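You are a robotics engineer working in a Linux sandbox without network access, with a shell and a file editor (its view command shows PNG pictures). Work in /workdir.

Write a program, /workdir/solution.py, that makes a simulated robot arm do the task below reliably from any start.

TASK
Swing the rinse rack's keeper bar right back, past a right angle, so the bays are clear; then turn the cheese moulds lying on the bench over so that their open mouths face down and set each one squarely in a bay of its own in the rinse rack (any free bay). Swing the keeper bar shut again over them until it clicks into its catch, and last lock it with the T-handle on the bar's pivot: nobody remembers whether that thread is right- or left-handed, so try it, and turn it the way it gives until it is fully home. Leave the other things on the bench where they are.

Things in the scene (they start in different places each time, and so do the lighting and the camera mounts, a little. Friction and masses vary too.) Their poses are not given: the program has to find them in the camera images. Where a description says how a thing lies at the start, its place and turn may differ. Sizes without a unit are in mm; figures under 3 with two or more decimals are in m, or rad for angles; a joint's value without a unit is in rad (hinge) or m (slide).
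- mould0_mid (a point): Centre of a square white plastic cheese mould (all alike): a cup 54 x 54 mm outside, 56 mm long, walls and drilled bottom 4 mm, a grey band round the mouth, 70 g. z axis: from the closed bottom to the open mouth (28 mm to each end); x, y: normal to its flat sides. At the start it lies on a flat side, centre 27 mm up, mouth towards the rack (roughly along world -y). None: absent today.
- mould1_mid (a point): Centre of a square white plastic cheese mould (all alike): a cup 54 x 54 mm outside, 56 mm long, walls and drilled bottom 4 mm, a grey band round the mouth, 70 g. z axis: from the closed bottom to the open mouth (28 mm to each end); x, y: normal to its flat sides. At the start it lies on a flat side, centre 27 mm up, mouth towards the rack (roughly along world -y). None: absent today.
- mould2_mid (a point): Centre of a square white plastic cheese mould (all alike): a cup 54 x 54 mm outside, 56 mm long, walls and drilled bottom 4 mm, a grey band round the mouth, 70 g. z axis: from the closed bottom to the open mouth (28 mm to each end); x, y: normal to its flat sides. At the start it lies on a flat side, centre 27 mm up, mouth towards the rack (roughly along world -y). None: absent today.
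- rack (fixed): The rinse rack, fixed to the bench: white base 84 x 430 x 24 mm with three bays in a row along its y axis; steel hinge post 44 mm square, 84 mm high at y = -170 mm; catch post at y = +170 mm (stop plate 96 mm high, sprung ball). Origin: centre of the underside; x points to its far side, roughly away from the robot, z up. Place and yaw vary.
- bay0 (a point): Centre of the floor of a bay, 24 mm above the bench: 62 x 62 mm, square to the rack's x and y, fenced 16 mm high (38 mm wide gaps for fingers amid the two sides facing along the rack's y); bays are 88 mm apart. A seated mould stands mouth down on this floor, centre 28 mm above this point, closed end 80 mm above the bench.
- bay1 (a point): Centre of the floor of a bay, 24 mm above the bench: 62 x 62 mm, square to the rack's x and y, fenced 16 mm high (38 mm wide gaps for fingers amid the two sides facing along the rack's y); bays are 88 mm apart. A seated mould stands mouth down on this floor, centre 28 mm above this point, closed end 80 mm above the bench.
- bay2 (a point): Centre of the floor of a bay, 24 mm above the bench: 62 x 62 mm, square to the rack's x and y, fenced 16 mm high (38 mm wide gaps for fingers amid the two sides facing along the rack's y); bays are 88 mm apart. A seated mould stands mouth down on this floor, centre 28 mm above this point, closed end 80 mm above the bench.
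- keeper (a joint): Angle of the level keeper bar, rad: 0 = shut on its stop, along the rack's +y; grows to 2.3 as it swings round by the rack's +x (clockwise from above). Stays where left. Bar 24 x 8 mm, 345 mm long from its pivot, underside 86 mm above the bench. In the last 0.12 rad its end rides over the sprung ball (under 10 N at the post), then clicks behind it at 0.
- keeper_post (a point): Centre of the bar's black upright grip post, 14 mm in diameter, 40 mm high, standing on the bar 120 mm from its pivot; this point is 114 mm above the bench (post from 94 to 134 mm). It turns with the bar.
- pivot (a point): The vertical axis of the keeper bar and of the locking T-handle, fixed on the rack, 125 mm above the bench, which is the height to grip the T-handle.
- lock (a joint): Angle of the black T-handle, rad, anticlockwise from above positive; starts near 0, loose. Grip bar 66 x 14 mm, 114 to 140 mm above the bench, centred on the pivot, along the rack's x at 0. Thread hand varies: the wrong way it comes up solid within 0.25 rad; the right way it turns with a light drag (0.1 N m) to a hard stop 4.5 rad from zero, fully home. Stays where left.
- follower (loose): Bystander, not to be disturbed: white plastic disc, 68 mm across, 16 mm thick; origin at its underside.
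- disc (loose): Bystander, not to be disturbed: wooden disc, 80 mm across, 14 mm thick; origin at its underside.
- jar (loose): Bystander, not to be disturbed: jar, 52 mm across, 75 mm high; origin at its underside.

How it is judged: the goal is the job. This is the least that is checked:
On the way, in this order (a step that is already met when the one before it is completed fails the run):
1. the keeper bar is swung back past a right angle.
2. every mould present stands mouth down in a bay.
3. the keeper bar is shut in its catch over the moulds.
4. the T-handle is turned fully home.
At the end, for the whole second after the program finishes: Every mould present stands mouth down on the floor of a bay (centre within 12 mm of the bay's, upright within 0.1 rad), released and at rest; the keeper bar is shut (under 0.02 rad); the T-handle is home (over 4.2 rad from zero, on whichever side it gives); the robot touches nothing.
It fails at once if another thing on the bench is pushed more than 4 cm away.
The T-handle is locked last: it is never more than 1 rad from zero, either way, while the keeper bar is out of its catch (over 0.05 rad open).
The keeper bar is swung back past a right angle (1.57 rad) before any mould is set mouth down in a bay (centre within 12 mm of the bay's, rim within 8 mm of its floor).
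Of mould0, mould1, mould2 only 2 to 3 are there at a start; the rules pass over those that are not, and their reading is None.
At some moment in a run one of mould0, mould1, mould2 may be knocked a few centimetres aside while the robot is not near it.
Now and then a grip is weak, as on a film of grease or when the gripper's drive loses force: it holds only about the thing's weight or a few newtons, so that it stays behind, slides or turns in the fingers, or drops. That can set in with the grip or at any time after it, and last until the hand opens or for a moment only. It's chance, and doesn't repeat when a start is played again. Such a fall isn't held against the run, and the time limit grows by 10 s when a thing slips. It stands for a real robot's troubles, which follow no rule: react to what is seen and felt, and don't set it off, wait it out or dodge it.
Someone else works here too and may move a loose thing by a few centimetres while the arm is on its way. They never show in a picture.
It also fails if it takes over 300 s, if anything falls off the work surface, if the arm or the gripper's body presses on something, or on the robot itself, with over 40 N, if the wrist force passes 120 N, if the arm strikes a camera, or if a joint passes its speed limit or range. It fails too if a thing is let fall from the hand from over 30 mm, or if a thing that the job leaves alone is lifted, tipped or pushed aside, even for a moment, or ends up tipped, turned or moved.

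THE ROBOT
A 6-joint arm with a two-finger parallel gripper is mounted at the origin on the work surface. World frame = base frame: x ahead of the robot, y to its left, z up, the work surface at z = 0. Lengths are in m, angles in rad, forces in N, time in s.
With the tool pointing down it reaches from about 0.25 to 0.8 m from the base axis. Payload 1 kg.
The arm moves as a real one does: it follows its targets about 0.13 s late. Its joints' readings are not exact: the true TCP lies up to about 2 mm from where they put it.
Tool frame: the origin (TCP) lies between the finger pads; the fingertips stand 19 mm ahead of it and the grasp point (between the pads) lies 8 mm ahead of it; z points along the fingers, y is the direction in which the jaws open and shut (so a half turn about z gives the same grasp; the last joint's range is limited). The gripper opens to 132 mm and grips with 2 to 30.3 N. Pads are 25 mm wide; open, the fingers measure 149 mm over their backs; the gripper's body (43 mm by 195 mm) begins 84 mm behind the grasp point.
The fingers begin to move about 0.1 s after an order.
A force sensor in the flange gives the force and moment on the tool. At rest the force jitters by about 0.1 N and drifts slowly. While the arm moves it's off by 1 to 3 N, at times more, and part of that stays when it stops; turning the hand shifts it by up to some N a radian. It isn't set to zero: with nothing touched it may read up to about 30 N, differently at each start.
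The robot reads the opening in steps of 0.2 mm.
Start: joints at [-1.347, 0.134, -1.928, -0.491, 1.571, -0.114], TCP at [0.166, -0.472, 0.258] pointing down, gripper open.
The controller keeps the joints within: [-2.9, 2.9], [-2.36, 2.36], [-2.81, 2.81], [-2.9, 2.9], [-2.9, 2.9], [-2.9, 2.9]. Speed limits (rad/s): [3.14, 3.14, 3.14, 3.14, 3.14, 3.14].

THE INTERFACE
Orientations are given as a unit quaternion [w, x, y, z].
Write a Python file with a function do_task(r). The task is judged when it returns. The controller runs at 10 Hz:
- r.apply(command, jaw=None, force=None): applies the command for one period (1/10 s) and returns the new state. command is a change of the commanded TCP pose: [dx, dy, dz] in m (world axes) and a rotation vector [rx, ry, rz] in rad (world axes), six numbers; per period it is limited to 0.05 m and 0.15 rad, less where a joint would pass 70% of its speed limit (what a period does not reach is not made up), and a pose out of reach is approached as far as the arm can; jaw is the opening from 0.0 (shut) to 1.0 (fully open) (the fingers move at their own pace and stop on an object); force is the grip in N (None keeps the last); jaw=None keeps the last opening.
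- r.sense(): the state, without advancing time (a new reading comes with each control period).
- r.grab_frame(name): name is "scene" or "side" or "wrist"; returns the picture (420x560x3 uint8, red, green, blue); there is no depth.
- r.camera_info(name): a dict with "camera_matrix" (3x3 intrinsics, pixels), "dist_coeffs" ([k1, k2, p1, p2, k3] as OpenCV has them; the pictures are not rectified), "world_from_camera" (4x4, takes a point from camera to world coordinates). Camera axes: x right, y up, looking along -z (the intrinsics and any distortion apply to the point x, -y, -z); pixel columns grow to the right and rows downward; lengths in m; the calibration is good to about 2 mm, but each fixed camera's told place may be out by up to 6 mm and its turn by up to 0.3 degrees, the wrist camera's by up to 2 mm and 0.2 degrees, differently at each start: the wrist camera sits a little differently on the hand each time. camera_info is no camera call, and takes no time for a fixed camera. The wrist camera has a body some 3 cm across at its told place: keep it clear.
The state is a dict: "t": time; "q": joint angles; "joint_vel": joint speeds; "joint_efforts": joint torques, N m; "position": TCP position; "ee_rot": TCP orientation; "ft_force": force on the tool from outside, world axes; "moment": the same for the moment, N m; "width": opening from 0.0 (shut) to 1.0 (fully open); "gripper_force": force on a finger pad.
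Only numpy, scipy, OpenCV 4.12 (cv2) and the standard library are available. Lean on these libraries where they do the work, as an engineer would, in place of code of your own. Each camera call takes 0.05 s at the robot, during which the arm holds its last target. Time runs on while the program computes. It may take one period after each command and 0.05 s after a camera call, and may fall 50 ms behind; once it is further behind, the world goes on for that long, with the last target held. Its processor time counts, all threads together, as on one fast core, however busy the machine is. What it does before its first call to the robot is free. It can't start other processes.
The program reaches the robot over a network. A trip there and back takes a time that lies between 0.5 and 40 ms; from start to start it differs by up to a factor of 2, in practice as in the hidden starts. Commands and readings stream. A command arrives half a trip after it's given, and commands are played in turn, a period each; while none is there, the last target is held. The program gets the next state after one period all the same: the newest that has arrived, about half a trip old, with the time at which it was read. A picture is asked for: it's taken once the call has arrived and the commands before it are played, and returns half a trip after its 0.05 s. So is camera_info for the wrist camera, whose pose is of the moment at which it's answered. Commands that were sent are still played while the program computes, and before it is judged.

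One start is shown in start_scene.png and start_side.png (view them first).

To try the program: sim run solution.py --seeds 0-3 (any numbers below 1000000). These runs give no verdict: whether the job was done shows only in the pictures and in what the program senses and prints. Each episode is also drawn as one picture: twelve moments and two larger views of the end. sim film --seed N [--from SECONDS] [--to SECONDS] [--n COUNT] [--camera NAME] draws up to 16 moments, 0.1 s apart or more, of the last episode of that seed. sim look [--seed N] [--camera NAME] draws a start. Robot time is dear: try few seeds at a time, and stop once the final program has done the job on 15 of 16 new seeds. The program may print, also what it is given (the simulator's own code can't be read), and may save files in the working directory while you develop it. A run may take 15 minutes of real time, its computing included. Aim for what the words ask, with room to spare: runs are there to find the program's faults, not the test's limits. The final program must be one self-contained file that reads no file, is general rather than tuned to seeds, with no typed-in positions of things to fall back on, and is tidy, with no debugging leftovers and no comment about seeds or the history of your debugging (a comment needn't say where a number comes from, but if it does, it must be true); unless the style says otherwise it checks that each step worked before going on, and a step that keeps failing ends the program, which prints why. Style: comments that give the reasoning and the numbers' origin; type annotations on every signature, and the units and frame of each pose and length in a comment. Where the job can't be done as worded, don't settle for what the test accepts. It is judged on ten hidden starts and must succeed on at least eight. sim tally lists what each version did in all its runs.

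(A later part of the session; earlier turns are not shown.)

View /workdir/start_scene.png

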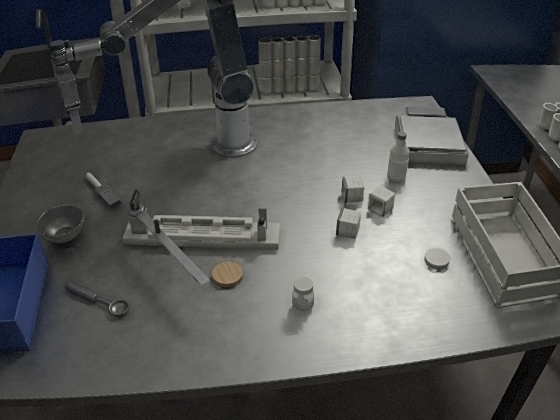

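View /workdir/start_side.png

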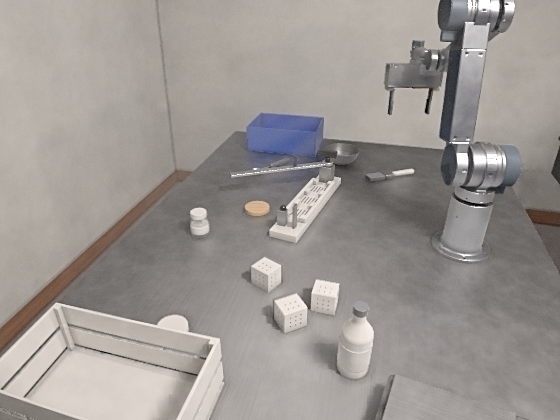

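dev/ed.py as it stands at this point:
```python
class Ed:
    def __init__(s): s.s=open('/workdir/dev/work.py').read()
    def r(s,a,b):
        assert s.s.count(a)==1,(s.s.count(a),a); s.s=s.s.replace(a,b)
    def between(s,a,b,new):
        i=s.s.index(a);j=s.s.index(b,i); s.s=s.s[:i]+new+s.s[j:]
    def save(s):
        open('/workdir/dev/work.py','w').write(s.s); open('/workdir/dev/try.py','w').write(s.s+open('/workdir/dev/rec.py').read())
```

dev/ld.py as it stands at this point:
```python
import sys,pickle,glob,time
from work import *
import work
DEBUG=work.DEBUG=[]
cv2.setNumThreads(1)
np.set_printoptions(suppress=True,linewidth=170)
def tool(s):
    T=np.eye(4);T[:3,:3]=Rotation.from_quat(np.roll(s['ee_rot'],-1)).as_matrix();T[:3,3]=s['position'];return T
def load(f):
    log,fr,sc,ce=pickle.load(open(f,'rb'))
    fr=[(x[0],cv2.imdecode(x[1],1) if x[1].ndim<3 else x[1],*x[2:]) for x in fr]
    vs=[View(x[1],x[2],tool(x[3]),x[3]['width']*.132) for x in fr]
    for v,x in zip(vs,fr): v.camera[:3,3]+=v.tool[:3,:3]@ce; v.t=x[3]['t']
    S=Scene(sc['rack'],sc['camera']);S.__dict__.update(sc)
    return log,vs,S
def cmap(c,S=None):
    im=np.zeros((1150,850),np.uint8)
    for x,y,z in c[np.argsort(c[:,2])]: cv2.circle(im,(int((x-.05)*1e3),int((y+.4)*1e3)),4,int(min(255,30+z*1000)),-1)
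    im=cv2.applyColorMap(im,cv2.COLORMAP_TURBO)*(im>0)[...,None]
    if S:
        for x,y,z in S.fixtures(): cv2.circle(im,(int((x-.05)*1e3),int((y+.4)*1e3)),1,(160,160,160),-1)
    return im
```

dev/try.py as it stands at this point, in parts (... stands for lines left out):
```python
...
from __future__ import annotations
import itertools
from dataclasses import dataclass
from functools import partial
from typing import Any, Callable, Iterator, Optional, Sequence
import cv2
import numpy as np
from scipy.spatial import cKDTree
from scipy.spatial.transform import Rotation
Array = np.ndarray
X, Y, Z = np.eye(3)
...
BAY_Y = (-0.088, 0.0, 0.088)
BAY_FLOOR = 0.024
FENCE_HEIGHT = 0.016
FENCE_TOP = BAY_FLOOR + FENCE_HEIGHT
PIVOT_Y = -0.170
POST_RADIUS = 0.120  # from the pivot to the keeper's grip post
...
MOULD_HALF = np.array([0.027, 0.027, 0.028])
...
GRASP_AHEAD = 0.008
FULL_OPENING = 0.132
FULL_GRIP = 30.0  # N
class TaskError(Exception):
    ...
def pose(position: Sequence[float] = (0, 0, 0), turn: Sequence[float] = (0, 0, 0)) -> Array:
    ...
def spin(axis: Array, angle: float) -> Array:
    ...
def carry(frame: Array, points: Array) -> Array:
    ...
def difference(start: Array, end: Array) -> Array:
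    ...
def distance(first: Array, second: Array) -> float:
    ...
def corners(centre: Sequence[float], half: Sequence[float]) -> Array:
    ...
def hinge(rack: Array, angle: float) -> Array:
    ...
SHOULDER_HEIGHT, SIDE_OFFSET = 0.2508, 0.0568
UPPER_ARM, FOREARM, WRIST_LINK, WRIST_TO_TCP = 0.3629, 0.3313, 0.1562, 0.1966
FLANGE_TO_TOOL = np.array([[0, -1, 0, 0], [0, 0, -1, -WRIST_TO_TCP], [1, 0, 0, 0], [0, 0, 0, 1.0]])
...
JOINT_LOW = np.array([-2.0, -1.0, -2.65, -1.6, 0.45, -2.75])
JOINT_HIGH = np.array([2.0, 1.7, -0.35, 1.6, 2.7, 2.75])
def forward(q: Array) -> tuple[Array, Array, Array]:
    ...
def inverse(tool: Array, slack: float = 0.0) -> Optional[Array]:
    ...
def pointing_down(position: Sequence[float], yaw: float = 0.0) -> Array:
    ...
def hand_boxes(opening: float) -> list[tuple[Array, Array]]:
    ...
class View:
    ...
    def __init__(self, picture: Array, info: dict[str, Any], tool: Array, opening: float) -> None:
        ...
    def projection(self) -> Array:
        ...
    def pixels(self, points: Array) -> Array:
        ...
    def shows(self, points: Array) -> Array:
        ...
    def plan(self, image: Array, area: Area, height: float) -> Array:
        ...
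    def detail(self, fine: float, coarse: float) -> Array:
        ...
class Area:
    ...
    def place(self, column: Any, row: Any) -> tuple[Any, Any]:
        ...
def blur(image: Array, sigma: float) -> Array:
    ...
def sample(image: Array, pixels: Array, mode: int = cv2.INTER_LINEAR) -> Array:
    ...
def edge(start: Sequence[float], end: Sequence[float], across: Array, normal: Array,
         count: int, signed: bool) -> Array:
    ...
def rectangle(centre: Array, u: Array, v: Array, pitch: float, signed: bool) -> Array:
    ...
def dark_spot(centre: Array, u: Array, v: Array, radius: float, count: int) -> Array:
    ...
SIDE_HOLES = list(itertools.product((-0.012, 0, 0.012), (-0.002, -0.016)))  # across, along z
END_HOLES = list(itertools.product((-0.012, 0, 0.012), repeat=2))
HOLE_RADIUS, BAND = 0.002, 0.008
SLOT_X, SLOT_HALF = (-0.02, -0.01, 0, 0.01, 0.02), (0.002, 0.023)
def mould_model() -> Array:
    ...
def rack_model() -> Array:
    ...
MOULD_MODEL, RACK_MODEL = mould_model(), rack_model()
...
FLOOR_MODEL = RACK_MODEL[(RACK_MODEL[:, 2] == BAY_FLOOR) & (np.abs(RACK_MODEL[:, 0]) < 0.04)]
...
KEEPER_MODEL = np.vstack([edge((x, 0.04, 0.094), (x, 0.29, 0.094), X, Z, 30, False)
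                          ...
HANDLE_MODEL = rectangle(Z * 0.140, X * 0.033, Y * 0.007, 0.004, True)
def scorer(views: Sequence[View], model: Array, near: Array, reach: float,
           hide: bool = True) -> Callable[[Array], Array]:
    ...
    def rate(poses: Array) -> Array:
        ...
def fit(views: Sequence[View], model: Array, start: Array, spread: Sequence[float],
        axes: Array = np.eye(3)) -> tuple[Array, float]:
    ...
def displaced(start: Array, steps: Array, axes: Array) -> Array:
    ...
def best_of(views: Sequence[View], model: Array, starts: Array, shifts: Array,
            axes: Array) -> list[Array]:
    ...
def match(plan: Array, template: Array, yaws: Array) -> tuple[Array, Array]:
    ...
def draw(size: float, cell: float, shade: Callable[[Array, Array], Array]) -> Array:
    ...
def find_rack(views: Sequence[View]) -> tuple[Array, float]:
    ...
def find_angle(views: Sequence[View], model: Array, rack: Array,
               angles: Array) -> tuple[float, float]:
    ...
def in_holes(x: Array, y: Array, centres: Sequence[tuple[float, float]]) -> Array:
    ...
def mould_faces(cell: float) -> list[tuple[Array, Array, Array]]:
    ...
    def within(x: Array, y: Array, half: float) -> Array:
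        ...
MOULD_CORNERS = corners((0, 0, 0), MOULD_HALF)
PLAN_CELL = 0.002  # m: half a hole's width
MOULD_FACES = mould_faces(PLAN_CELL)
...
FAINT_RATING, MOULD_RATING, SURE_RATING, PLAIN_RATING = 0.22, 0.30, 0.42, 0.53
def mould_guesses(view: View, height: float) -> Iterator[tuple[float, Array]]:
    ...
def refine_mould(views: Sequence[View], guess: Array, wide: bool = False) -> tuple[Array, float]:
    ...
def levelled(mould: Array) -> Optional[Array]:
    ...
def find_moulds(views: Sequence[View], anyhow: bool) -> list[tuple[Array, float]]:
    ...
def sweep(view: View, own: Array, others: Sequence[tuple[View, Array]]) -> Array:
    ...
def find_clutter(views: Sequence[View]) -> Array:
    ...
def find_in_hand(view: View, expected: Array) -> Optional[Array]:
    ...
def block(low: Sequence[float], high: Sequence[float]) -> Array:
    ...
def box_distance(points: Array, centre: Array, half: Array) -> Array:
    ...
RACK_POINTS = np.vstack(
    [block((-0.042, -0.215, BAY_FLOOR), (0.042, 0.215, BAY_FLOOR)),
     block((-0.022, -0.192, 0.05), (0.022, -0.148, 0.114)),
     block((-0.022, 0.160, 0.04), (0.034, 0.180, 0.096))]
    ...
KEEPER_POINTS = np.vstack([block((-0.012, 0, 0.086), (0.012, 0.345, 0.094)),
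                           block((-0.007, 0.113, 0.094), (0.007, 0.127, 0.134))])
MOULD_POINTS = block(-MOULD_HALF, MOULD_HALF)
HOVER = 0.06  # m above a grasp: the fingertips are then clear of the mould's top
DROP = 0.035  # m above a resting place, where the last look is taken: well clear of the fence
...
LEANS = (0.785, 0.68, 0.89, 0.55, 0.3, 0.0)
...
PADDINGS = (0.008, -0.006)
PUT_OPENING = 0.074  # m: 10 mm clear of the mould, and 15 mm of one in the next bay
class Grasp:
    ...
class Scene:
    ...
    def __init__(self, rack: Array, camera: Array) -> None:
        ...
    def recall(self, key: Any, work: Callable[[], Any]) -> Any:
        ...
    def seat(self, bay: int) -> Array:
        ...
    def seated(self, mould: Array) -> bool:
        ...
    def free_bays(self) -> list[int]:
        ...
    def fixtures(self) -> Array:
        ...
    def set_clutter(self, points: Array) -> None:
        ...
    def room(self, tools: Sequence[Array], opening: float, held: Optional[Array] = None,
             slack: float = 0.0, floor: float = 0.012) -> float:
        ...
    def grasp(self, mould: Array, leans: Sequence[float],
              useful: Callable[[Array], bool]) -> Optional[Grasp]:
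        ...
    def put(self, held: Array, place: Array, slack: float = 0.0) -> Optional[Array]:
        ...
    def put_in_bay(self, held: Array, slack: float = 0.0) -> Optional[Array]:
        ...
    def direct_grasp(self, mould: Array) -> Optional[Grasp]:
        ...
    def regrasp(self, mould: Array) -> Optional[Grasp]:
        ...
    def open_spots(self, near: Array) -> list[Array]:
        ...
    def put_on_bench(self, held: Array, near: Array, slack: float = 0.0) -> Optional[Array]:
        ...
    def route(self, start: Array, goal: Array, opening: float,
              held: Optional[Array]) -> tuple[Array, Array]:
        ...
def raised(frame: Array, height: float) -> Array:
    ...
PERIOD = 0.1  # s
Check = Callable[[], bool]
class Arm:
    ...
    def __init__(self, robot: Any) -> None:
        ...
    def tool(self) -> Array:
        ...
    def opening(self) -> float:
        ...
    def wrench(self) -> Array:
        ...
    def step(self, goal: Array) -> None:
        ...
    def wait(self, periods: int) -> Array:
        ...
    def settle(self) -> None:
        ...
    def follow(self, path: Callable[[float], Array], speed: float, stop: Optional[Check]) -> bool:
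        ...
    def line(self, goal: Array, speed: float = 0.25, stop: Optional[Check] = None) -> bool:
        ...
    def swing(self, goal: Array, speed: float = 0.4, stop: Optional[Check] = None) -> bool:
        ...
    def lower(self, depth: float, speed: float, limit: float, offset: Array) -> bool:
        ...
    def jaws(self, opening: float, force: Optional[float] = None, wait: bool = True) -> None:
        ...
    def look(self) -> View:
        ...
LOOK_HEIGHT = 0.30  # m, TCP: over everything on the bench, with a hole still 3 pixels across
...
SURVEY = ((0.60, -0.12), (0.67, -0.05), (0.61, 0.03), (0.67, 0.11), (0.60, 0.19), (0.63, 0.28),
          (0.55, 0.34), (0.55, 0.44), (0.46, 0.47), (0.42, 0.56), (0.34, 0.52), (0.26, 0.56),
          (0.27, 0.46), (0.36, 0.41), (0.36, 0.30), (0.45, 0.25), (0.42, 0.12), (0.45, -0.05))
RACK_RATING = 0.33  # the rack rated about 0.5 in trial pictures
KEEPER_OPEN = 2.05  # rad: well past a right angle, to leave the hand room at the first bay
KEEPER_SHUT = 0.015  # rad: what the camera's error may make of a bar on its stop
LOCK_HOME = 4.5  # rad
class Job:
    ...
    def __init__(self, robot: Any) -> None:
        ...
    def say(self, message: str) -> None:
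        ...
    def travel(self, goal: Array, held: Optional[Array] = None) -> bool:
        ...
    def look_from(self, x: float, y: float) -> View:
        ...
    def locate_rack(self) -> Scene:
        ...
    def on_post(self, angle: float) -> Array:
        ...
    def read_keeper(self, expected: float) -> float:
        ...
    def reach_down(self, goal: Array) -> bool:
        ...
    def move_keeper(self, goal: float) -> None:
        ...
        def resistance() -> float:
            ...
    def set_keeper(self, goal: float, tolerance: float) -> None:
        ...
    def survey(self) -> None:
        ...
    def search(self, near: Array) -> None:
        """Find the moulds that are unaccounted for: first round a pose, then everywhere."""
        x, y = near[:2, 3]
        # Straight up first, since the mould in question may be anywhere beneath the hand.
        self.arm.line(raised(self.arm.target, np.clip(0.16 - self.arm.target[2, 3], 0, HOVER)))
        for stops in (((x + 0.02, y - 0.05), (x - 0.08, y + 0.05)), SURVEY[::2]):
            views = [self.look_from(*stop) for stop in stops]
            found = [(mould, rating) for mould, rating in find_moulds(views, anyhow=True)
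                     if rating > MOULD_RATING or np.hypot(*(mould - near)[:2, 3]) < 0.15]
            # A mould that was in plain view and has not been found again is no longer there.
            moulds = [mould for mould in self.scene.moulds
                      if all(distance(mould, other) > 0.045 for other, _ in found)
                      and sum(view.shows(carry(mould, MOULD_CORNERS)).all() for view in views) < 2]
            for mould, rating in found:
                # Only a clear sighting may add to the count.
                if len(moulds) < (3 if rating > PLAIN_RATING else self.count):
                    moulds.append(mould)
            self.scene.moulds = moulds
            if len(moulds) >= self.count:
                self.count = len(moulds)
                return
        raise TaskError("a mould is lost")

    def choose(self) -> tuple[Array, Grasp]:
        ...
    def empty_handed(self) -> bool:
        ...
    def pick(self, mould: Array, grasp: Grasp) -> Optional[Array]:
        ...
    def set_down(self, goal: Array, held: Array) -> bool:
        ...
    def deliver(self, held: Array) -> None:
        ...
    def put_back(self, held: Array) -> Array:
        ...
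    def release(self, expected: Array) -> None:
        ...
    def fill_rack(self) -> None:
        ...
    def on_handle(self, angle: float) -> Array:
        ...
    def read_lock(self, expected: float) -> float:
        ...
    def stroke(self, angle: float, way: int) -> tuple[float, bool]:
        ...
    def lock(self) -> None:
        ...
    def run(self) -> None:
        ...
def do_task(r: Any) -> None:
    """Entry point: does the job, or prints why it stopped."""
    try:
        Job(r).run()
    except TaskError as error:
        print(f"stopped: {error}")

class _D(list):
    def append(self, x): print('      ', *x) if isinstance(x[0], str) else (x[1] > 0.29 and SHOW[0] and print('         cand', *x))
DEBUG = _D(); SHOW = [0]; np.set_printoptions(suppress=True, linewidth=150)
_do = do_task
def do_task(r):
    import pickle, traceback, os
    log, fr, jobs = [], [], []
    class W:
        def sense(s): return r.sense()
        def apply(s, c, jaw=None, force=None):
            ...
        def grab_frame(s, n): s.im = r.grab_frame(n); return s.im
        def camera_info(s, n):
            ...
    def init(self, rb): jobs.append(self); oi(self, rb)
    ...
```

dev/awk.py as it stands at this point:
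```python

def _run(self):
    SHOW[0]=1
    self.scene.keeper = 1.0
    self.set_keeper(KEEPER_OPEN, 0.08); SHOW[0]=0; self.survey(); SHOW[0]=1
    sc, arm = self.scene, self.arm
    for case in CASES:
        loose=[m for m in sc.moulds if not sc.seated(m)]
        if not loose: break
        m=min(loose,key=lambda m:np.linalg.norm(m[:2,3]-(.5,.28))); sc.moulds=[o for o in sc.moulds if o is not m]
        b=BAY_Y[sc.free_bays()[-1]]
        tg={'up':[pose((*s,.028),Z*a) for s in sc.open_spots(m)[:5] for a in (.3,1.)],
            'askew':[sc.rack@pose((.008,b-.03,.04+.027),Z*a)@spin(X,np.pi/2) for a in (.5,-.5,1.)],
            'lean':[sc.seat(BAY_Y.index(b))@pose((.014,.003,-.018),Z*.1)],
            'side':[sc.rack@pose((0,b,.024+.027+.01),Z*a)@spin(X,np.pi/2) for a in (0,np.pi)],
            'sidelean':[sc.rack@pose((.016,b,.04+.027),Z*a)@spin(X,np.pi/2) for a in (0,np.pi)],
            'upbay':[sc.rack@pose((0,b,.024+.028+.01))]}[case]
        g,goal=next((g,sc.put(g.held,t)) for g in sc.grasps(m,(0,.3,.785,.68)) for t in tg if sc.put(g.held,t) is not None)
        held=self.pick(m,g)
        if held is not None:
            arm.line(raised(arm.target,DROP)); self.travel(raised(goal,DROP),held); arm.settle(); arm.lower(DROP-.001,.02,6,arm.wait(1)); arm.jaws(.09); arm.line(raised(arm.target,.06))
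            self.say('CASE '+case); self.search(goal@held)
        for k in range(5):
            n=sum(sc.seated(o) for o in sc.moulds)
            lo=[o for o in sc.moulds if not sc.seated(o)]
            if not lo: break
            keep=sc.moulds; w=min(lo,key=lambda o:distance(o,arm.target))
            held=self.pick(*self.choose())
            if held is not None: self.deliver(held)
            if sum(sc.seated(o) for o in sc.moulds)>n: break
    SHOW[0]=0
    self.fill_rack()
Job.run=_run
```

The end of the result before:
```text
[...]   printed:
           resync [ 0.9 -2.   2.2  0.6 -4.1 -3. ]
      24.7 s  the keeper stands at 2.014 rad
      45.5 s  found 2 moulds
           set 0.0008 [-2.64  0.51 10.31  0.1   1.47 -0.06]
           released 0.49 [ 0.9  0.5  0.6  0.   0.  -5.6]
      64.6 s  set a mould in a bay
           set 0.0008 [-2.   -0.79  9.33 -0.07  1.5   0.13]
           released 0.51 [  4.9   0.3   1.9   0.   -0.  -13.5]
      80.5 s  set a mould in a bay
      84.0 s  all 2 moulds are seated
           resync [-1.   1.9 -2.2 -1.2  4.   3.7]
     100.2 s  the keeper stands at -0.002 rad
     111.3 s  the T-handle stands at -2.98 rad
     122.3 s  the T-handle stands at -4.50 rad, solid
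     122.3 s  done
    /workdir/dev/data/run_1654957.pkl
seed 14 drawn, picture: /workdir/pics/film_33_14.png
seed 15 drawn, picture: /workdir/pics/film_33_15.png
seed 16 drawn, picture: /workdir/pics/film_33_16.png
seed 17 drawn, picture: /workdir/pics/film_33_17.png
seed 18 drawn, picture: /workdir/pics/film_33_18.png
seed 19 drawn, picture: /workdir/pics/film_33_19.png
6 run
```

```bash
cd /workdir; cat > dev/e13.py <<'E'
from ed import Ed
e=Ed()
e.between("            # A mould that was in plain view and has","            for mould, rating in found:",'''            # A known mould gives way to any sighting within a knock's distance of it, and is
            # struck off if it was in plain view; the wider search makes good a mistake.
            moulds = [mould for mould in self.scene.moulds
                      if all(distance(mould, other) > (0.045 if self.scene.seated(mould) else 0.09)
                             for other, _ in found)
                      and sum(view.shows(carry(mould, MOULD_CORNERS)).all() for view in views) < 2]
''')
e.save()
s=open('dev/awk.py').read()
a=s.index("        g,goal=next");b=s.index("        held=self.pick(m,g)")
s=s[:a]+'''        g=sc.grasp(m,(0,.3,.785,.68),lambda h:any(sc.put(h,t) is not None for t in tg))
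        goal=next(sc.put(g.held,t) for t in tg if sc.put(g.held,t) is not None)
'''+s[b:]
open('dev/awk.py','w').write(s)
E
python3 dev/e13.py
(cat dev/try.py; echo "CASES=['up','sidelean','side']"; cat dev/awk.py) | sed 's/x\[1\] > 0.29 and SHOW/x[1] > 0.95 and SHOW/' > dev/try2.py; sim run dev/try2.py --seeds 11
```

```bash
cd /workdir; sed -n '330,760p' dev/work.py
```

```text
seed 11: ran (302.57 s, 34.29 s of it while the program computed)
  peaks (forces smoothed over 0.04 s; joint_speed as a share of its limit): {'wrist_N': 75.82, 'joint_speed': 0.47}; upsets: ['mould2 knocked at 25.6 s']
  printed:
           cal [434.5 -79.6   1.2  -2.5  -1.6] [ 0.1 -0.1 -1.4  0.   0.2  0.5 -0.1 -0.1  0.9] [-0.1881 -0.1886 -0.1887]
           keeper -0.4150000000000004 0.45628305717750833
           keeper -2.005000000000002 0.421130551232232
      25.7 s  the keeper stands at 2.005 rad
      46.5 s  found 3 moulds
           hover 0.63 [ -2.2   0.6   0.    0.   -0.  -12.2]
           there 0.64 [-0.2  0.3  0.   0.  -0.   6.4]
      65.6 s  CASE up
           relabel 0.33 [0.5041 0.2597 0.028 ] [ 0. -0.  1.]
           hover 0.64 [ 0.6 -0.3  0.   0.  -0.   0.3]
           there 0.63 [-0.   0.1  0.  -0.   0.  -0.2]
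           hand 0.7 [ 0.2 -1.3 -1.7 -0.  16.2  0. ]
           hand 0.67 [ -0.4  -1.2   0.8  -0.  -11.   -0. ]
           set 0.0004 [-2.36  2.3   9.92  0.33  1.57 -0.24]
           released 0.46 [ 1.3  0.9  0.5 -0.   0.  -5.1]
      85.9 s  set a mould in a bay
           hover 0.55 [ -5.   -1.7   0.   -0.   -0.  -17.2]
           there 0.54 [ 2.  -1.5  0.  -0.  -0.  69.3]
     100.5 s  CASE sidelean
           relabel 0.56 [ 0.416  -0.1682  0.0532] [-0.09 -0.02 -1.  ]
           relabel 0.44 [ 0.4546 -0.0034  0.0463] [-0.16 -0.98  0.14]
           relabel 0.4 [0.5071 0.5592 0.078 ] [ 0.01 -0.97 -0.26]
           hover 0.63 [ 0.2  0.3  0.   0.  -0.  -7.3]
           there 0.63 [ 0.2 -0.4  0.  -0.  -0.  -5.7]
           hand 0.69 [ 0.4 -1.3 -0.8  0.  11.3 -0. ]
           hand 0.67 [ -0.5  -1.2   0.9   0.  -11.7   0. ]
           set 0.0002 [-2.1   1.56  9.81  0.23  1.56 -0.18]
           released 0.46 [ 1.   0.9  0.2 -0.  -0.  -5.5]
     136.2 s  set a mould in a bay
           hover 0.38 [ 5.1  7.8  5.1 87.3 65.5 66. ]
           there 0.47 [  0.7   2.    9.1  13.9 236.1 -81.6]
     140.0 s  the mould is not where it was
           relabel 0.56 [ 0.415  -0.1679  0.0528] [-0.11 -0.01 -0.99]
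           relabel 0.41 [0.5149 0.5606 0.079 ] [-0.07 -0.95 -0.31]
           relabel 0.36 [ 0.4382 -0.0006  0.0611] [-0.41 -0.32 -0.85]
           hover 0.46 [   3.3    2.3   -0.8    8.9 -114.5   14.7]
           there 0.49 [   3.8   -1.8   -3.8  -60.2 -185.6   33.7]
           hand 0.67 [ 0.8 -1.3 -0.6 -0.   1.9 -0. ]
           hand 0.66 [ 0.4 -1.1  0.4 -0.  11.3 -0. ]
           set 0.0008 [-2.36  1.84  9.06 -0.67  0.79 -0.32]
           released 0.52 [-0.9  0.1  0.4  0.  -0.   4.2]
     173.2 s  set a mould in a bay
           hover 0.06 [  -0.7    1.     3.6   38.5  -33.9 -108.2]
     177.3 s  the mould is not where it was
           relabel 0.23 [0.5138 0.7973 0.0408] [-0.   -0.91 -0.42]
           relabel 0.22 [0.4609 0.7889 0.0759] [ 0.3  -0.43  0.85]
           relabel 0.44 [ 0.4553 -0.0031  0.0461] [-0.16 -0.98  0.12]
           relabel 0.4 [0.5077 0.5584 0.0791] [ 0.01 -0.97 -0.25]
           hover 0.37 [  6.    8.2   7.3 110.6 110.   32.8]
           there 0.42 [ -1.6   0.7   7.1 -16.7 218.8 -23.2]
     205.2 s  the mould is not where it was
           relabel 0.58 [ 0.4169 -0.1688  0.0532] [-0.07 -0.01 -1.  ]
           relabel 0.4 [0.5143 0.5596 0.079 ] [-0.07 -0.95 -0.29]
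           hover 0.06 [ -0.6   6.3  -1.9  27.2  10.5 162.3]
     227.5 s  the mould is not where it was
           relabel 0.25 [0.5148 0.787  0.0691] [ 0.11 -0.42  0.9 ]
           relabel 0.59 [0.4603 0.0044 0.0632] [-0.13 -0.99  0.03]
           relabel 0.41 [0.5169 0.5599 0.0805] [-0.09 -0.94 -0.32]
           hover 0.65 [-0.2  1.5 -0.4 41.2  9.5 18.1]
     255.8 s  the hand met something on its way down
     256.3 s  the mould is not where it was
           relabel 0.37 [0.4541 0.0439 0.0674] [-0.03  0.    1.  ]
           hover 0.53 [-0.1  0.2  1.   1.6 27.2 -1.2]
           there 0.62 [-0.   0.1  0.  -3.2  2.1  6. ]
           hand 0.6 [-0.7 -1.3  1.8  0.  -2.1  0. ]
           hand 0.67 [ 0.4 -1.5 -0.   0.  19.1 -0. ]
           set 0.0002 [-5.62 -6.76 31.13  3.47  3.    1.36]
           released 0.64 [-1.3  0.1 -0.5 -0.  -0.  -5.4]
     278.3 s  set a mould down to grasp it another way
           hover 0.64 [ 1.9 -0.6 -0.2 -4.3 -0.8 -5.7]
           there 0.63 [ 0.2 -0.   0.  -0.   0.  -1.2]
           hand 0.69 [-0.  -1.  -1.3 -0.   9.5 -0. ]
           hand 0.66 [-0.1 -1.2  1.8 -0.  25.8  0. ]
           set 0.0003 [-1.47  0.68  9.92  0.14  1.33 -0.06]
           released 0.46 [ 1.4  0.9  0.5  0.  -0.  -5.6]
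     297.4 s  set a mould in a bay
     300.7 s  all 3 moulds are seated
    /workdir/dev/data/run_1620941.pkl
seed 11 drawn, picture: /workdir/pics/film_34_11.png
1 run
```

```text

    return rate


def fit(views: Sequence[View], model: Array, start: Array, spread: Sequence[float],
        axes: Array = np.eye(3)) -> tuple[Array, float]:
    """Refine a pose by the cross-entropy method, coarse then fine; returns it with its rating.

    spread is the uncertainty of the shift (m) along, and the turn (rad) about, the columns of
    `axes` (world frame); a zero holds that freedom fixed.
    """
    random = np.random.default_rng(0)
    best, rating = start, 0.0
    for reach, scale in ((0.003, 1.0), (0.0015, 0.35)):
        rate = scorer(views, model, best, reach)
        mean, sigma = np.zeros(6), np.array(spread) * scale
        for _ in range(7):
            tries = random.normal(mean, sigma, (25 * np.count_nonzero(spread), 6))
            tries[0] = mean
            elite = tries[np.argsort(-rate(displaced(best, tries, axes)))[:len(tries) // 7]]
            mean, sigma = elite.mean(0), 0.7 * elite.std(0) + 0.3 * sigma
        best = displaced(best, mean[None], axes)[0]
        rating = float(rate(best[None])[0])
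    return best, rating


def displaced(start: Array, steps: Array, axes: Array) -> Array:
    """Copies of a pose moved by each row of steps: shift (m) and turn (rad) in the given axes."""
    poses = np.tile(start, (len(steps), 1, 1))
    poses[:, :3, :3] = Rotation.from_rotvec(steps[:, 3:] @ axes.T).as_matrix() @ start[:3, :3]
    poses[:, :3, 3] += steps[:, :3] @ axes.T
    return poses


def best_of(views: Sequence[View], model: Array, starts: Array, shifts: Array,
            axes: Array) -> list[Array]:
    """For each start pose the best of its shifted copies (m, in the given axes), best first."""
    found = []
    for start in starts:
        poses = displaced(start, shifts, axes)
        ratings = scorer(views, model, start, 0.003)(poses)
        found.append((ratings.max(), poses[ratings.argmax()]))
    return [best for _, best in sorted(found, key=lambda entry: -entry[0])]


def match(plan: Array, template: Array, yaws: Array) -> tuple[Array, Array]:
    """Best correlation of a square template centred on each cell of a plan, and its yaw (rad)."""
    size = len(template)
    padded = cv2.copyMakeBorder(plan, *[size // 2] * 4, cv2.BORDER_CONSTANT)
    scores = np.array([cv2.matchTemplate(padded, cv2.warpAffine(
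        template, cv2.getRotationMatrix2D((size // 2, size // 2), -np.degrees(yaw), 1),
        (size, size)), cv2.TM_CCORR) for yaw in yaws])
    # Normalised here, with a floor on the contrast, so that blank bench cannot match by chance.
    energy = cv2.boxFilter(plan**2, -1, (size, size), normalize=False) + (0.015 * size)**2
    return scores.max(0) / np.sqrt(energy * np.sum(template**2)), yaws[scores.argmax(0)]


def draw(size: float, cell: float, shade: Callable[[Array, Array], Array]) -> Array:
    """Zero-mean square template (side and cell in m) of the log brightness shade(x, y)."""
    count = int(size / cell) // 2 * 2 + 1
    line = (np.arange(4 * count) - (4 * count - 1) / 2) * cell / 4
    image = cv2.resize(shade(*np.meshgrid(line, line)).astype(np.float32), (count, count),
                       interpolation=cv2.INTER_AREA)
    return blur(image, 0.7) - blur(image, 0.004 / cell)


def find_rack(views: Sequence[View]) -> tuple[Array, float]:
    """Pose and rating of the rack, found by the slots in its three bay floors."""
    area = Area((0.25, 0.80), (-0.40, 0.40), 0.002)  # the arm's reach, ahead of it
    plan = sum(view.plan(view.detail(0.8, 4), area, BAY_FLOOR) for view in views)
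    plan /= np.maximum(sum(view.plan(view.valid, area, BAY_FLOOR) for view in views), 1)
    template = draw(0.25, area.cell, lambda x, y: -1.0 * (
        (np.min([abs(x - slot) for slot in SLOT_X], 0) < SLOT_HALF[0])
        & (np.min([abs(y - bay) for bay in BAY_Y], 0) < SLOT_HALF[1])))
    scores, yaws = match(plan, template, np.arange(-0.8, 0.8, 0.02))
    row, column = np.unravel_index(scores.argmax(), scores.shape)
    start = pose((*area.place(column, row), 0), Z * yaws[row, column])
    # The slots repeat, so the match may be out by a slot or a bay; the fences settle which.
    fits = [fit(views, RACK_MODEL, start @ pose((x, y, 0)), (0.0015, 0.0015, 0, 0, 0, 0.01))
            for x in SLOT_X for y in BAY_Y]
    return max(fits, key=lambda entry: entry[1])


def find_angle(views: Sequence[View], model: Array, rack: Array,
               angles: Array) -> tuple[float, float]:
    """The best of these hinge angles (rad) for a part that turns on the pivot, and its rating."""
    poses = np.array([hinge(rack, angle) for angle in angles])
    ratings = scorer(views, model, hinge(rack, 0), 0.003, hide=False)(poses)
    return float(angles[ratings.argmax()]), float(ratings.max())


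def in_holes(x: Array, y: Array, centres: Sequence[tuple[float, float]]) -> Array:
    """Which of the points x, y (m) lie in one of the holes at these centres."""
    return np.any([np.hypot(x - a, y - b) < HOLE_RADIUS for a, b in centres], 0)


def mould_faces(cell: float) -> list[tuple[Array, Array, Array]]:
    """For a side, the closed end and the mouth on top: template, yaws to try, mould's rotation."""
    def within(x: Array, y: Array, half: float) -> Array:
        """Which points lie in a centred square of this half side (m)."""
        return np.maximum(abs(x), abs(y)) < half

    # The holes are the surest sign; the outline is drawn faintly, as the bench may be as bright.
    side = draw(0.066, cell, lambda x, y: 0.25 * (within(x, y, 0.0275) & (y < 0.028 - BAND))
                - in_holes(x, y, SIDE_HOLES))
    end = draw(0.066, cell, lambda x, y: 0.25 * within(x, y, 0.027) - in_holes(x, y, END_HOLES))
    mouth = draw(0.066, cell, lambda x, y: within(x, y, 0.027) - 1.0 * within(x, y, 0.023))
    quarter = np.arange(0, np.pi / 2, np.pi / 18)
    return [(side, np.arange(0, 2 * np.pi, np.pi / 18), spin(X, -np.pi / 2)),
            (end, quarter, spin(X, np.pi)), (mouth, quarter, np.eye(4))]


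MOULD_CORNERS = corners((0, 0, 0), MOULD_HALF)
PLAN_CELL = 0.002  # m: half a hole's width
MOULD_FACES = mould_faces(PLAN_CELL)
# In trial pictures a mould in plain view rated about 0.6, one fitted the wrong way round up to
# 0.5, one seen only from its mouth 0.3 to 0.45, and look-alikes among the clutter up to 0.25.
FAINT_RATING, MOULD_RATING, SURE_RATING, PLAIN_RATING = 0.22, 0.30, 0.42, 0.53


def mould_guesses(view: View, height: float) -> Iterator[tuple[float, Array]]:
    """Correlation and pose of each likely mould whose top face is at about this height (m)."""
    eye = view.camera[:3, 3]
    middle = eye + view.camera[:3, 2] * (height - eye[2]) / min(view.camera[2, 2], -0.5)
    half = 0.85 * (eye[2] - height)  # about the picture's half width on that plane
    area = Area((middle[0] - half, middle[0] + half), (middle[1] - half, middle[1] + half),
                PLAN_CELL)
    scale = view.matrix[0, 0] / np.linalg.norm(middle - eye)  # pixels per m
    plan = view.plan(view.detail(0.001 * scale, 0.004 * scale), area, height)
    for template, yaws, rotation in MOULD_FACES:
        scores, best_yaws = match(plan, template, yaws)
        peaks = (scores == cv2.dilate(scores, np.ones((15, 15)))) & (scores > 0.38)
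        for row, column in zip(*np.nonzero(peaks)):
            yield scores[row, column], pose((*area.place(column, row), height - MOULD_HALF[0]),
                                            Z * best_yaws[row, column]) @ rotation


def refine_mould(views: Sequence[View], guess: Array, wide: bool = False) -> tuple[Array, float]:
    """Pose and rating of a mould near a guess, set level if it rests on bench or bay floor.

    If wide is set, the guess may be well out in its tilt and in its distance from the camera.
    """
    # Turning about the face in view, and shifting along the line of sight, hardly moves that
    # face's holes in the picture; searching in those terms keeps the freedoms apart.
    sight = views[-1].camera[:3, 3] - guess[:3, 3]
    axes = Rotation.align_vectors([sight], [Z])[0].as_matrix()
    facing = sight @ guess[:3, :3]
    face = MOULD_HALF * np.sign(facing) * (np.abs(facing) == np.abs(facing).max())
    model = MOULD_MODEL - np.r_[face, np.zeros(7)]
    starts = [guess @ pose(face)]
    if wide:
        shifts = np.array([(x, y, z, 0, 0, 0) for x in (-0.002, 0, 0.002)
                           for y in (-0.002, 0, 0.002) for z in np.arange(-0.016, 0.017, 0.004)])
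        tilts = np.array([(0, 0, 0, x, y, 0) for x in np.arange(-2, 3) * 0.25
                          for y in np.arange(-2, 3) * 0.25])
        starts = best_of(views, model, displaced(starts[0], tilts, axes), shifts, axes)[:3]
    tilt = 0.09 if wide else 0.05
    mould, rating = max((fit(views, model, start, (0.0025, 0.0025, 0.004, tilt, tilt, 0.06), axes)
                         for start in starts), key=lambda entry: entry[1])
    mould = mould @ pose(-face)
    if carry(mould, MOULD_CORNERS)[:, 2].min() < -0.006:  # sunk into the bench
        rating = 0.0
    start = levelled(mould)
    start = levelled(guess) if start is None else start
    if start is not None:
        level, level_rating = fit(views, MOULD_MODEL, start, (0.003, 0.003, 0, 0, 0, 0.04))
        if level_rating > 0.93 * rating:  # more freedom always rates a little higher
            return level, level_rating
    return mould, rating


def levelled(mould: Array) -> Optional[Array]:
    """The pose set flat on the bench or a bay's floor; None unless it is nearly there."""
    axis = np.abs(mould[2, :3]).argmax()
    up = mould[:3, axis] * np.sign(mould[2, axis])
    rest = MOULD_HALF[axis] + (BAY_FLOOR if mould[2, 3] > 0.04 else 0.0)
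    if up[2] < np.cos(0.18) or abs(mould[2, 3] - rest) > 0.008:
        return None
    level = mould.copy()
    level[:3, :3] = Rotation.align_vectors([Z], [up])[0].as_matrix() @ mould[:3, :3]
    level[2, 3] = rest
    return level


def find_moulds(views: Sequence[View], anyhow: bool) -> list[tuple[Array, float]]:
    """Poses and ratings of the moulds, best first, in views given in the order of taking.

    They are taken to lie flat on the bench unless anyhow is set: then they may also lean, or be
    on the rack, and as one with its bare mouth up has little to show, a lower rating will do.
    """
    heights = (0.055, 0.080, 0.095) if anyhow else (0.055,)  # top face on bench, bay floor, fence
    guesses = [(score, index, guess) for index, view in enumerate(views) for height in heights
               for score, guess in sorted(mould_guesses(view, height), key=lambda g: -g[0])[:8]]
    guesses.sort(key=lambda entry: -entry[0])
    found: list[tuple[float, int, Array]] = []
    for wide in (False, True) if anyhow else (False,):
        tried: list[tuple[int, Array]] = []
        for score, index, guess in guesses:
            if any(k == index and distance(guess, other) < 0.02 and guess[:3, 2] @ other[:3, 2] > 0.9
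                   for k, other in tried):
                continue
            if anyhow and any(rating > PLAIN_RATING and distance(guess, other) < 0.045
                              for rating, _, other in found):
                continue
            if wide and len(tried) >= 12:  # each takes 0.2 s
                break
            # A neighbouring view fixes the height.
            mould, rating = refine_mould([views[abs(index - 1)], views[index]], guess, wide)
            DEBUG.append((round(float(score), 2), round(rating, 2), wide, mould[:3, 3].round(4), mould[:3, 2].round(2)))
            tried.append((index, guess))
            # The bolts round the robot's foot look like a mould's holes.
            if rating > (FAINT_RATING if anyhow else SURE_RATING) and np.hypot(*mould[:2, 3]) > 0.17:
                found.append((rating, index, mould))
    moulds: list[tuple[Array, float, list[int]]] = []  # the best pose at each place, and its views
    for rating, index, mould in sorted(found, key=lambda entry: -entry[0]):
        if all(distance(mould, other) > 0.045 for other, _, _ in moulds):
            seen = [k for _, k, other in found if distance(mould, other) < 0.02]
            if anyhow and rating < PLAIN_RATING and len(moulds) < 4:
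                # It is nearly a cube, so the outline may be right and the mouth's side wrong.
                turns = [np.eye(4), spin(X, np.pi)] + [spin(a, np.pi / 2) for a in (X, Y, -X, -Y)]
                mould, rating = max((refine_mould([views[abs(index - 1)], views[index]], mould @ turn,
                                             True) for turn in turns), key=lambda entry: entry[1])
                DEBUG.append(('relabel', round(rating, 2), mould[:3, 3].round(4), mould[:3, 2].round(2)))
            moulds.append((mould, rating, seen))
    # One that was seen only before a near neighbour appeared is that neighbour, since moved.
    return sorted(((mould, rating) for mould, rating, seen in moulds if anyhow or not any(
        distance(mould, other) < 0.09 and max(seen) < min(later) for other, _, later in moulds)),
        key=lambda entry: -entry[1])


def sweep(view: View, own: Array, others: Sequence[tuple[View, Array]]) -> Array:
    """World points (n x 3, m) above the bench in one view, by plane-sweep stereo.

    own and the others' images are half-size detail images. Carried over by way of a level
    plane, two pictures agree only where there is a surface at that plane's height.
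    """
    heights = np.arange(0, 0.22, 0.006)
    halve = np.diag([0.5, 0.5, 1])
    floor = 0.012**2  # about the noise: keeps blank surfaces from matching
    power = blur(own**2, 2) + floor
    agreement = np.empty((len(heights), len(others), *own.shape), np.float32)
    for level, height in enumerate(heights):
        plane = np.array([[1, 0, 0], [0, 1, 0], [0, 0, height], [0, 0, 1]])
        to_plane = np.linalg.inv(halve @ view.projection() @ plane)
        for index, (other, image) in enumerate(others):
            moved = cv2.warpPerspective(image, halve @ other.projection() @ plane @ to_plane,
                                        own.shape[::-1],
                                        flags=cv2.INTER_LINEAR | cv2.WARP_INVERSE_MAP)
            agreement[level, index] = blur(own * moved, 2) / np.sqrt(
                power * (blur(moved**2, 2) + floor))
    # Two of the others must agree, and clearly better than they do at bench level.
    second = np.max([np.minimum(agreement[:, a], agreement[:, b])
                     for a, b in itertools.combinations(range(len(others)), 2)], 0)
    solid = second.max(0) > np.maximum(0.65, second[0] + 0.25)
    rows, columns = np.nonzero(cv2.erode(solid.astype(np.uint8), np.ones((2, 2))))
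    rays = (np.c_[2 * columns, 2 * rows, np.ones(len(rows))]
            @ np.linalg.inv(view.projection()[:, :3]).T)
    eye = view.camera[:3, 3]
    return eye + rays * ((heights[second.argmax(0)[rows, columns]] - eye[2]) / rays[:, 2])[:, None]


def find_clutter(views: Sequence[View]) -> Array:
    """World points (n x 3, m), 8 mm apart, on the edges of whatever stands on the bench."""
    small = [(view, view.detail(1.2, 6)[::2, ::2].copy()) for view in views]
    clouds = [sweep(view, own, sorted(small, key=lambda entry: distance(
        entry[0].camera, view.camera))[1:4]) for view, own in small]
    # A point counts only if another view's sweep has one within 6 mm of it.
    points = np.vstack([cloud[cKDTree(np.vstack(clouds[:k] + clouds[k + 1:])).query(
        cloud, distance_upper_bound=0.006)[0] < np.inf] for k, cloud in enumerate(clouds)])
    return np.unique(np.round(points / 0.008), axis=0) * 0.008


def find_in_hand(view: View, expected: Array) -> Optional[Array]:
    """Pose of the held mould in the tool frame, or None if it cannot be made out.

    Between flat pads it can only slide in their plane and turn about the jaw axis.
    """
    axes = view.tool[:3, :3]
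    spread = (0.002, 0.001, 0.002, 0, 0.04, 0)
    mould, rating = fit([view], MOULD_MODEL, view.tool @ expected, spread, axes)
    if rating < SURE_RATING:
        slides = np.array([(x, 0, z, 0, 0, 0) for x in np.arange(-0.036, 0.037, 0.003)
                           for z in np.arange(-0.03, 0.046, 0.003)])
        turns = np.array([(0, 0, 0, 0, angle, 0) for angle in np.arange(-np.pi, np.pi, 0.1)])
        starts = displaced(view.tool @ expected, turns, axes)
        for guess in best_of([view], MOULD_MODEL, starts, slides, axes)[:6]:
            other, other_rating = fit([view], MOULD_MODEL, guess, spread, axes)
            if other_rating > max(rating, SURE_RATING):
                mould, rating = other, other_rating
    DEBUG.append(('hand', round(rating, 2), (difference(expected, np.linalg.inv(view.tool) @ mould) * 1e3).round(1)))
    if rating < MOULD_RATING:
        return None
    held = np.linalg.inv(view.tool) @ mould
    held[1, 3] = 0  # the jaws centre it
    return held


# ------------------------------------------------------------------------------------ planning

def block(low: Sequence[float], high: Sequence[float]) -> Array:
    """Points at most 7 mm apart on the surface of the box between two corners (m)."""
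    lines = [np.linspace(a, b, int(np.ceil((b - a) / 0.007)) + 1) for a, b in zip(low, high)]
    grid = np.array(list(itertools.product(*lines)))
    return grid[np.any(np.isclose(grid, low) | np.isclose(grid, high), axis=1)]


def box_distance(points: Array, centre: Array, half: Array) -> Array:
    """Signed distance (m) of points from a box, all in the same frame."""
    outside = np.abs(points - centre) - half
    return np.linalg.norm(np.maximum(outside, 0), axis=1) + np.minimum(outside.max(1), 0)


# The catch post's outline is measured. The T-handle may stand anywhere within its free play.
RACK_POINTS = np.vstack(
    [block((-0.042, -0.215, BAY_FLOOR), (0.042, 0.215, BAY_FLOOR)),
     block((-0.022, -0.192, 0.05), (0.022, -0.148, 0.114)),
     block((-0.022, 0.160, 0.04), (0.034, 0.180, 0.096))]
    + [carry(hinge(np.eye(4), angle), block((-0.033, -0.007, 0.114), (0.033, 0.007, 0.140)))
       for angle in (-0.25, 0.25)]
    + [block((x, -0.139, FENCE_TOP), (x + 0.011, 0.139, FENCE_TOP)) for x in (-0.042, 0.031)]
    + [block((x, y - 0.013, FENCE_TOP), (x + 0.012, y + 0.013, FENCE_TOP))
       for x in (-0.031, 0.019) for y in (-0.132, -0.044, 0.044, 0.132)])
KEEPER_POINTS = np.vstack([block((-0.012, 0, 0.086), (0.012, 0.345, 0.094)),
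                           block((-0.007, 0.113, 0.094), (0.007, 0.127, 0.134))])
MOULD_POINTS = block(-MOULD_HALF, MOULD_HALF)

HOVER = 0.06  # m above a grasp: the fingertips are then clear of the mould's top
DROP = 0.035  # m above a resting place, where the last look is taken: well clear of the fence
# The hand's lean from the vertical (rad), best first. A quarter turn about the jaw axis is best
# split evenly: 45 degrees one way to pick, and 45 degrees the other way to put.
LEANS = (0.785, 0.68, 0.89, 0.55, 0.3, 0.0)
# Extra room (m) round tall clutter. Stereo may miss part of an outline, so some is wanted; but it
# also smears an outline by over 10 mm, which can be drawn on if there is no other way.
PADDINGS = (0.008, -0.006)
PUT_OPENING = 0.074  # m: 10 mm clear of the mould, and 15 mm of one in the next bay


@dataclass
class Grasp:
    """A way to take a mould: the mould's pose in the tool frame, and the opening (m) to use."""
    held: Array
    opening: float


class Scene:
    """What has been seen on the bench, and the reach and clearance tests that go with it."""

    def __init__(self, rack: Array, camera: Array) -> None:
        """rack is the rack's world pose; camera is the wrist camera's place (m, tool frame)."""
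        self.rack = rack
        self.camera = camera
        self.keeper = 0.0  # rad
        self.moulds: list[Array] = []  # world poses; the one being handled is left out
        self.clutter = np.empty((0, 3))  # world points (m) on things that are not modelled
        self.padding = PADDINGS[0]
        self.memory: dict[Any, Any] = {}

    def recall(self, key: Any, work: Callable[[], Any]) -> Any:
        """The result of work(), done only once for a key while the scene stays as it is."""
        key = (key, self.keeper, self.padding, len(self.clutter), np.array(self.moulds).tobytes())
        if key not in self.memory:
            self.memory[key] = work()
        return self.memory[key]

    def seat(self, bay: int) -> Array:
        """Pose of a mould standing mouth down in a bay."""
        return self.rack @ pose((0, BAY_Y[bay], BAY_FLOOR + MOULD_HALF[2]), X * np.pi)

    def seated(self, mould: Array) -> bool:
        """Whether a mould stands on a bay's floor: within the fence's 4 mm of play plus the
        camera's error, and far from the 0.3 rad lean of one that has its rim on the fence."""
        return mould[2, 2] < -np.cos(0.1) and any(
            distance(mould, self.seat(bay)) < 0.008 for bay in range(3))

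    def free_bays(self) -> list[int]:
        """Empty bays, best first: far from the bench first, so that no mould is carried over
        another, but the cramped bay beside the hinge only if it is needed."""
        free = [bay for bay in range(3) if all(
            np.linalg.norm((mould - self.seat(bay))[:2, 3]) > 0.065 for mould in self.moulds)]
        return sorted(free, key=lambda bay: bay == 0 and len(self.moulds) < 2)

    def fixtures(self) -> Array:
        """World points (m) on the rack, its keeper and the moulds."""
        return np.vstack([carry(self.rack, RACK_POINTS),
                          carry(hinge(self.rack, -self.keeper), KEEPER_POINTS)]
                         + [carry(mould, MOULD_POINTS) for mould in self.moulds])

    def set_clutter(self, points: Array) -> None:
        """Keep those stereo points (world, m) that are not on a modelled thing."""
        # Stereo smears an edge by some 15 mm, hence the generous distance.
        keep = cKDTree(self.fixtures()).query(points)[0] > 0.025
        # False matches hover round the rack's long straight edges, where nothing else stands.
        keep &= np.any(np.abs(carry(np.linalg.inv(self.rack), points)[:, :2]) > (0.08, 0.22), 1)
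        # A mould that was moved while the pictures were taken leaves a ghost of its top face.
        for mould in self.moulds:
            keep &= (np.linalg.norm(points[:, :2] - mould[:2, 3], axis=1) > 0.11) | (
                np.abs(points[:, 2] - 0.046) > 0.02)
        # A real edge leaves dozens of points; a handful on their own are a false match.
        points = points[keep]
        self.clutter = points[cKDTree(points).query_ball_point(points, 0.025, return_length=True) > 9]

    def room(self, tools: Sequence[Array], opening: float, held: Optional[Array] = None,
             slack: float = 0.0, floor: float = 0.012) -> float:
        """Least clearance (m) beyond the safety margins at these TCP poses; negative if too
        tight or out of reach.

        held is the pose (tool frame) of a mould to be kept clear too, and slack (rad) widens the
        joints' ranges. Nothing may come nearer the bench than floor (m) plus its margin: by
        default that keeps the fingertips above the discs, whether stereo saw them or not.
        """
        joints = [inverse(tool, slack) for tool in tools]
        if any(q is None for q in joints):
            return -1.0
        tree = self.recall("tree", lambda: cKDTree(np.vstack([self.clutter, self.fixtures()])))
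        padding = np.zeros(tree.n)
        padding[:len(self.clutter)] = self.padding * (self.clutter[:, 2] > 0.03)
        least = 1.0
        for q in joints:
            fore, link, tool = forward(q)
            left, right, body = hand_boxes(opening)
            # Frame, box centre, half sizes, margin. The arm's girths are generous estimates.
            parts = [(tool, *left, 0.004), (tool, *right, 0.004), (tool, *body, 0.008),
                     (tool, self.camera, np.full(3, 0.015), 0.010),
                     (tool, -Z * 0.195, np.array([0.032, 0.032, 0.045]), 0.010),
                     (link, Z * WRIST_LINK / 2, np.array([0.04, 0.06, 0.11]), 0.010),
                     (fore, Z * FOREARM / 2, np.array([0.04, 0.08, FOREARM / 2]), 0.010)]
            if held is not None:
                parts.append((tool @ held, np.zeros(3), MOULD_HALF, 0.010))
            for frame, centre, half, margin in parts:
                lowest = carry(frame, corners(centre, half))[:, 2].min()
                least = min(least, lowest - floor - margin)
```

```bash
cd /workdir; cat > dev/t10.py <<'E'
from ld import *
log,vs,S=load('dev/data/run_1620941.pkl')
for a,b in ((101,106),(140,145)):
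    v=[x for x in vs if a<x.t<b and abs(x.tool[2,3]-.3)<.01][:2];DEBUG.clear();ms=find_moulds(v,True);print([x.t for x in v])
    for d in DEBUG: print('  ',*d)
F=np.array([s['ft_force'] for s in log])
for i,s in enumerate(log):
    if i>6 and np.linalg.norm(F[i]-F[i-5])>18: print(round(s['t'],1),s['position'].round(4),(F[i]-F[i-5]).round(0),round(s['width']*132,1))
sel=[v for v in vs if any(a<v.t<b for a,b in ((101,106),(137,145),(250,262)))]
print([round(v.t) for v in sel])
ims=[np.uint8(np.exp(v.image)-10) for v in sel][:12]
while len(ims)%4: ims.append(ims[0]*0)
cv2.imwrite('dev/a.png',cv2.resize(np.vstack([np.hstack(ims[i:i+4]) for i in range(0,len(ims),4)]),None,fx=.8,fy=.8))
E
OMP_NUM_THREADS=1 python3 dev/t10.py
```

View /workdir/dev/a.png

```text
Traceback (most recent call last):
  File "/workdir/dev/t10.py", line 2, in <module>
    log,vs,S=load('dev/data/run_1620941.pkl')
             ~~~~^^^^^^^^^^^^^^^^^^^^^^^^^^^^
  File "/workdir/dev/ld.py", line 10, in load
    log,fr,sc,ce=pickle.load(open(f,'rb'))
                 ~~~~~~~~~~~^^^^^^^^^^^^^^
ModuleNotFoundError: No module named 'program'
```

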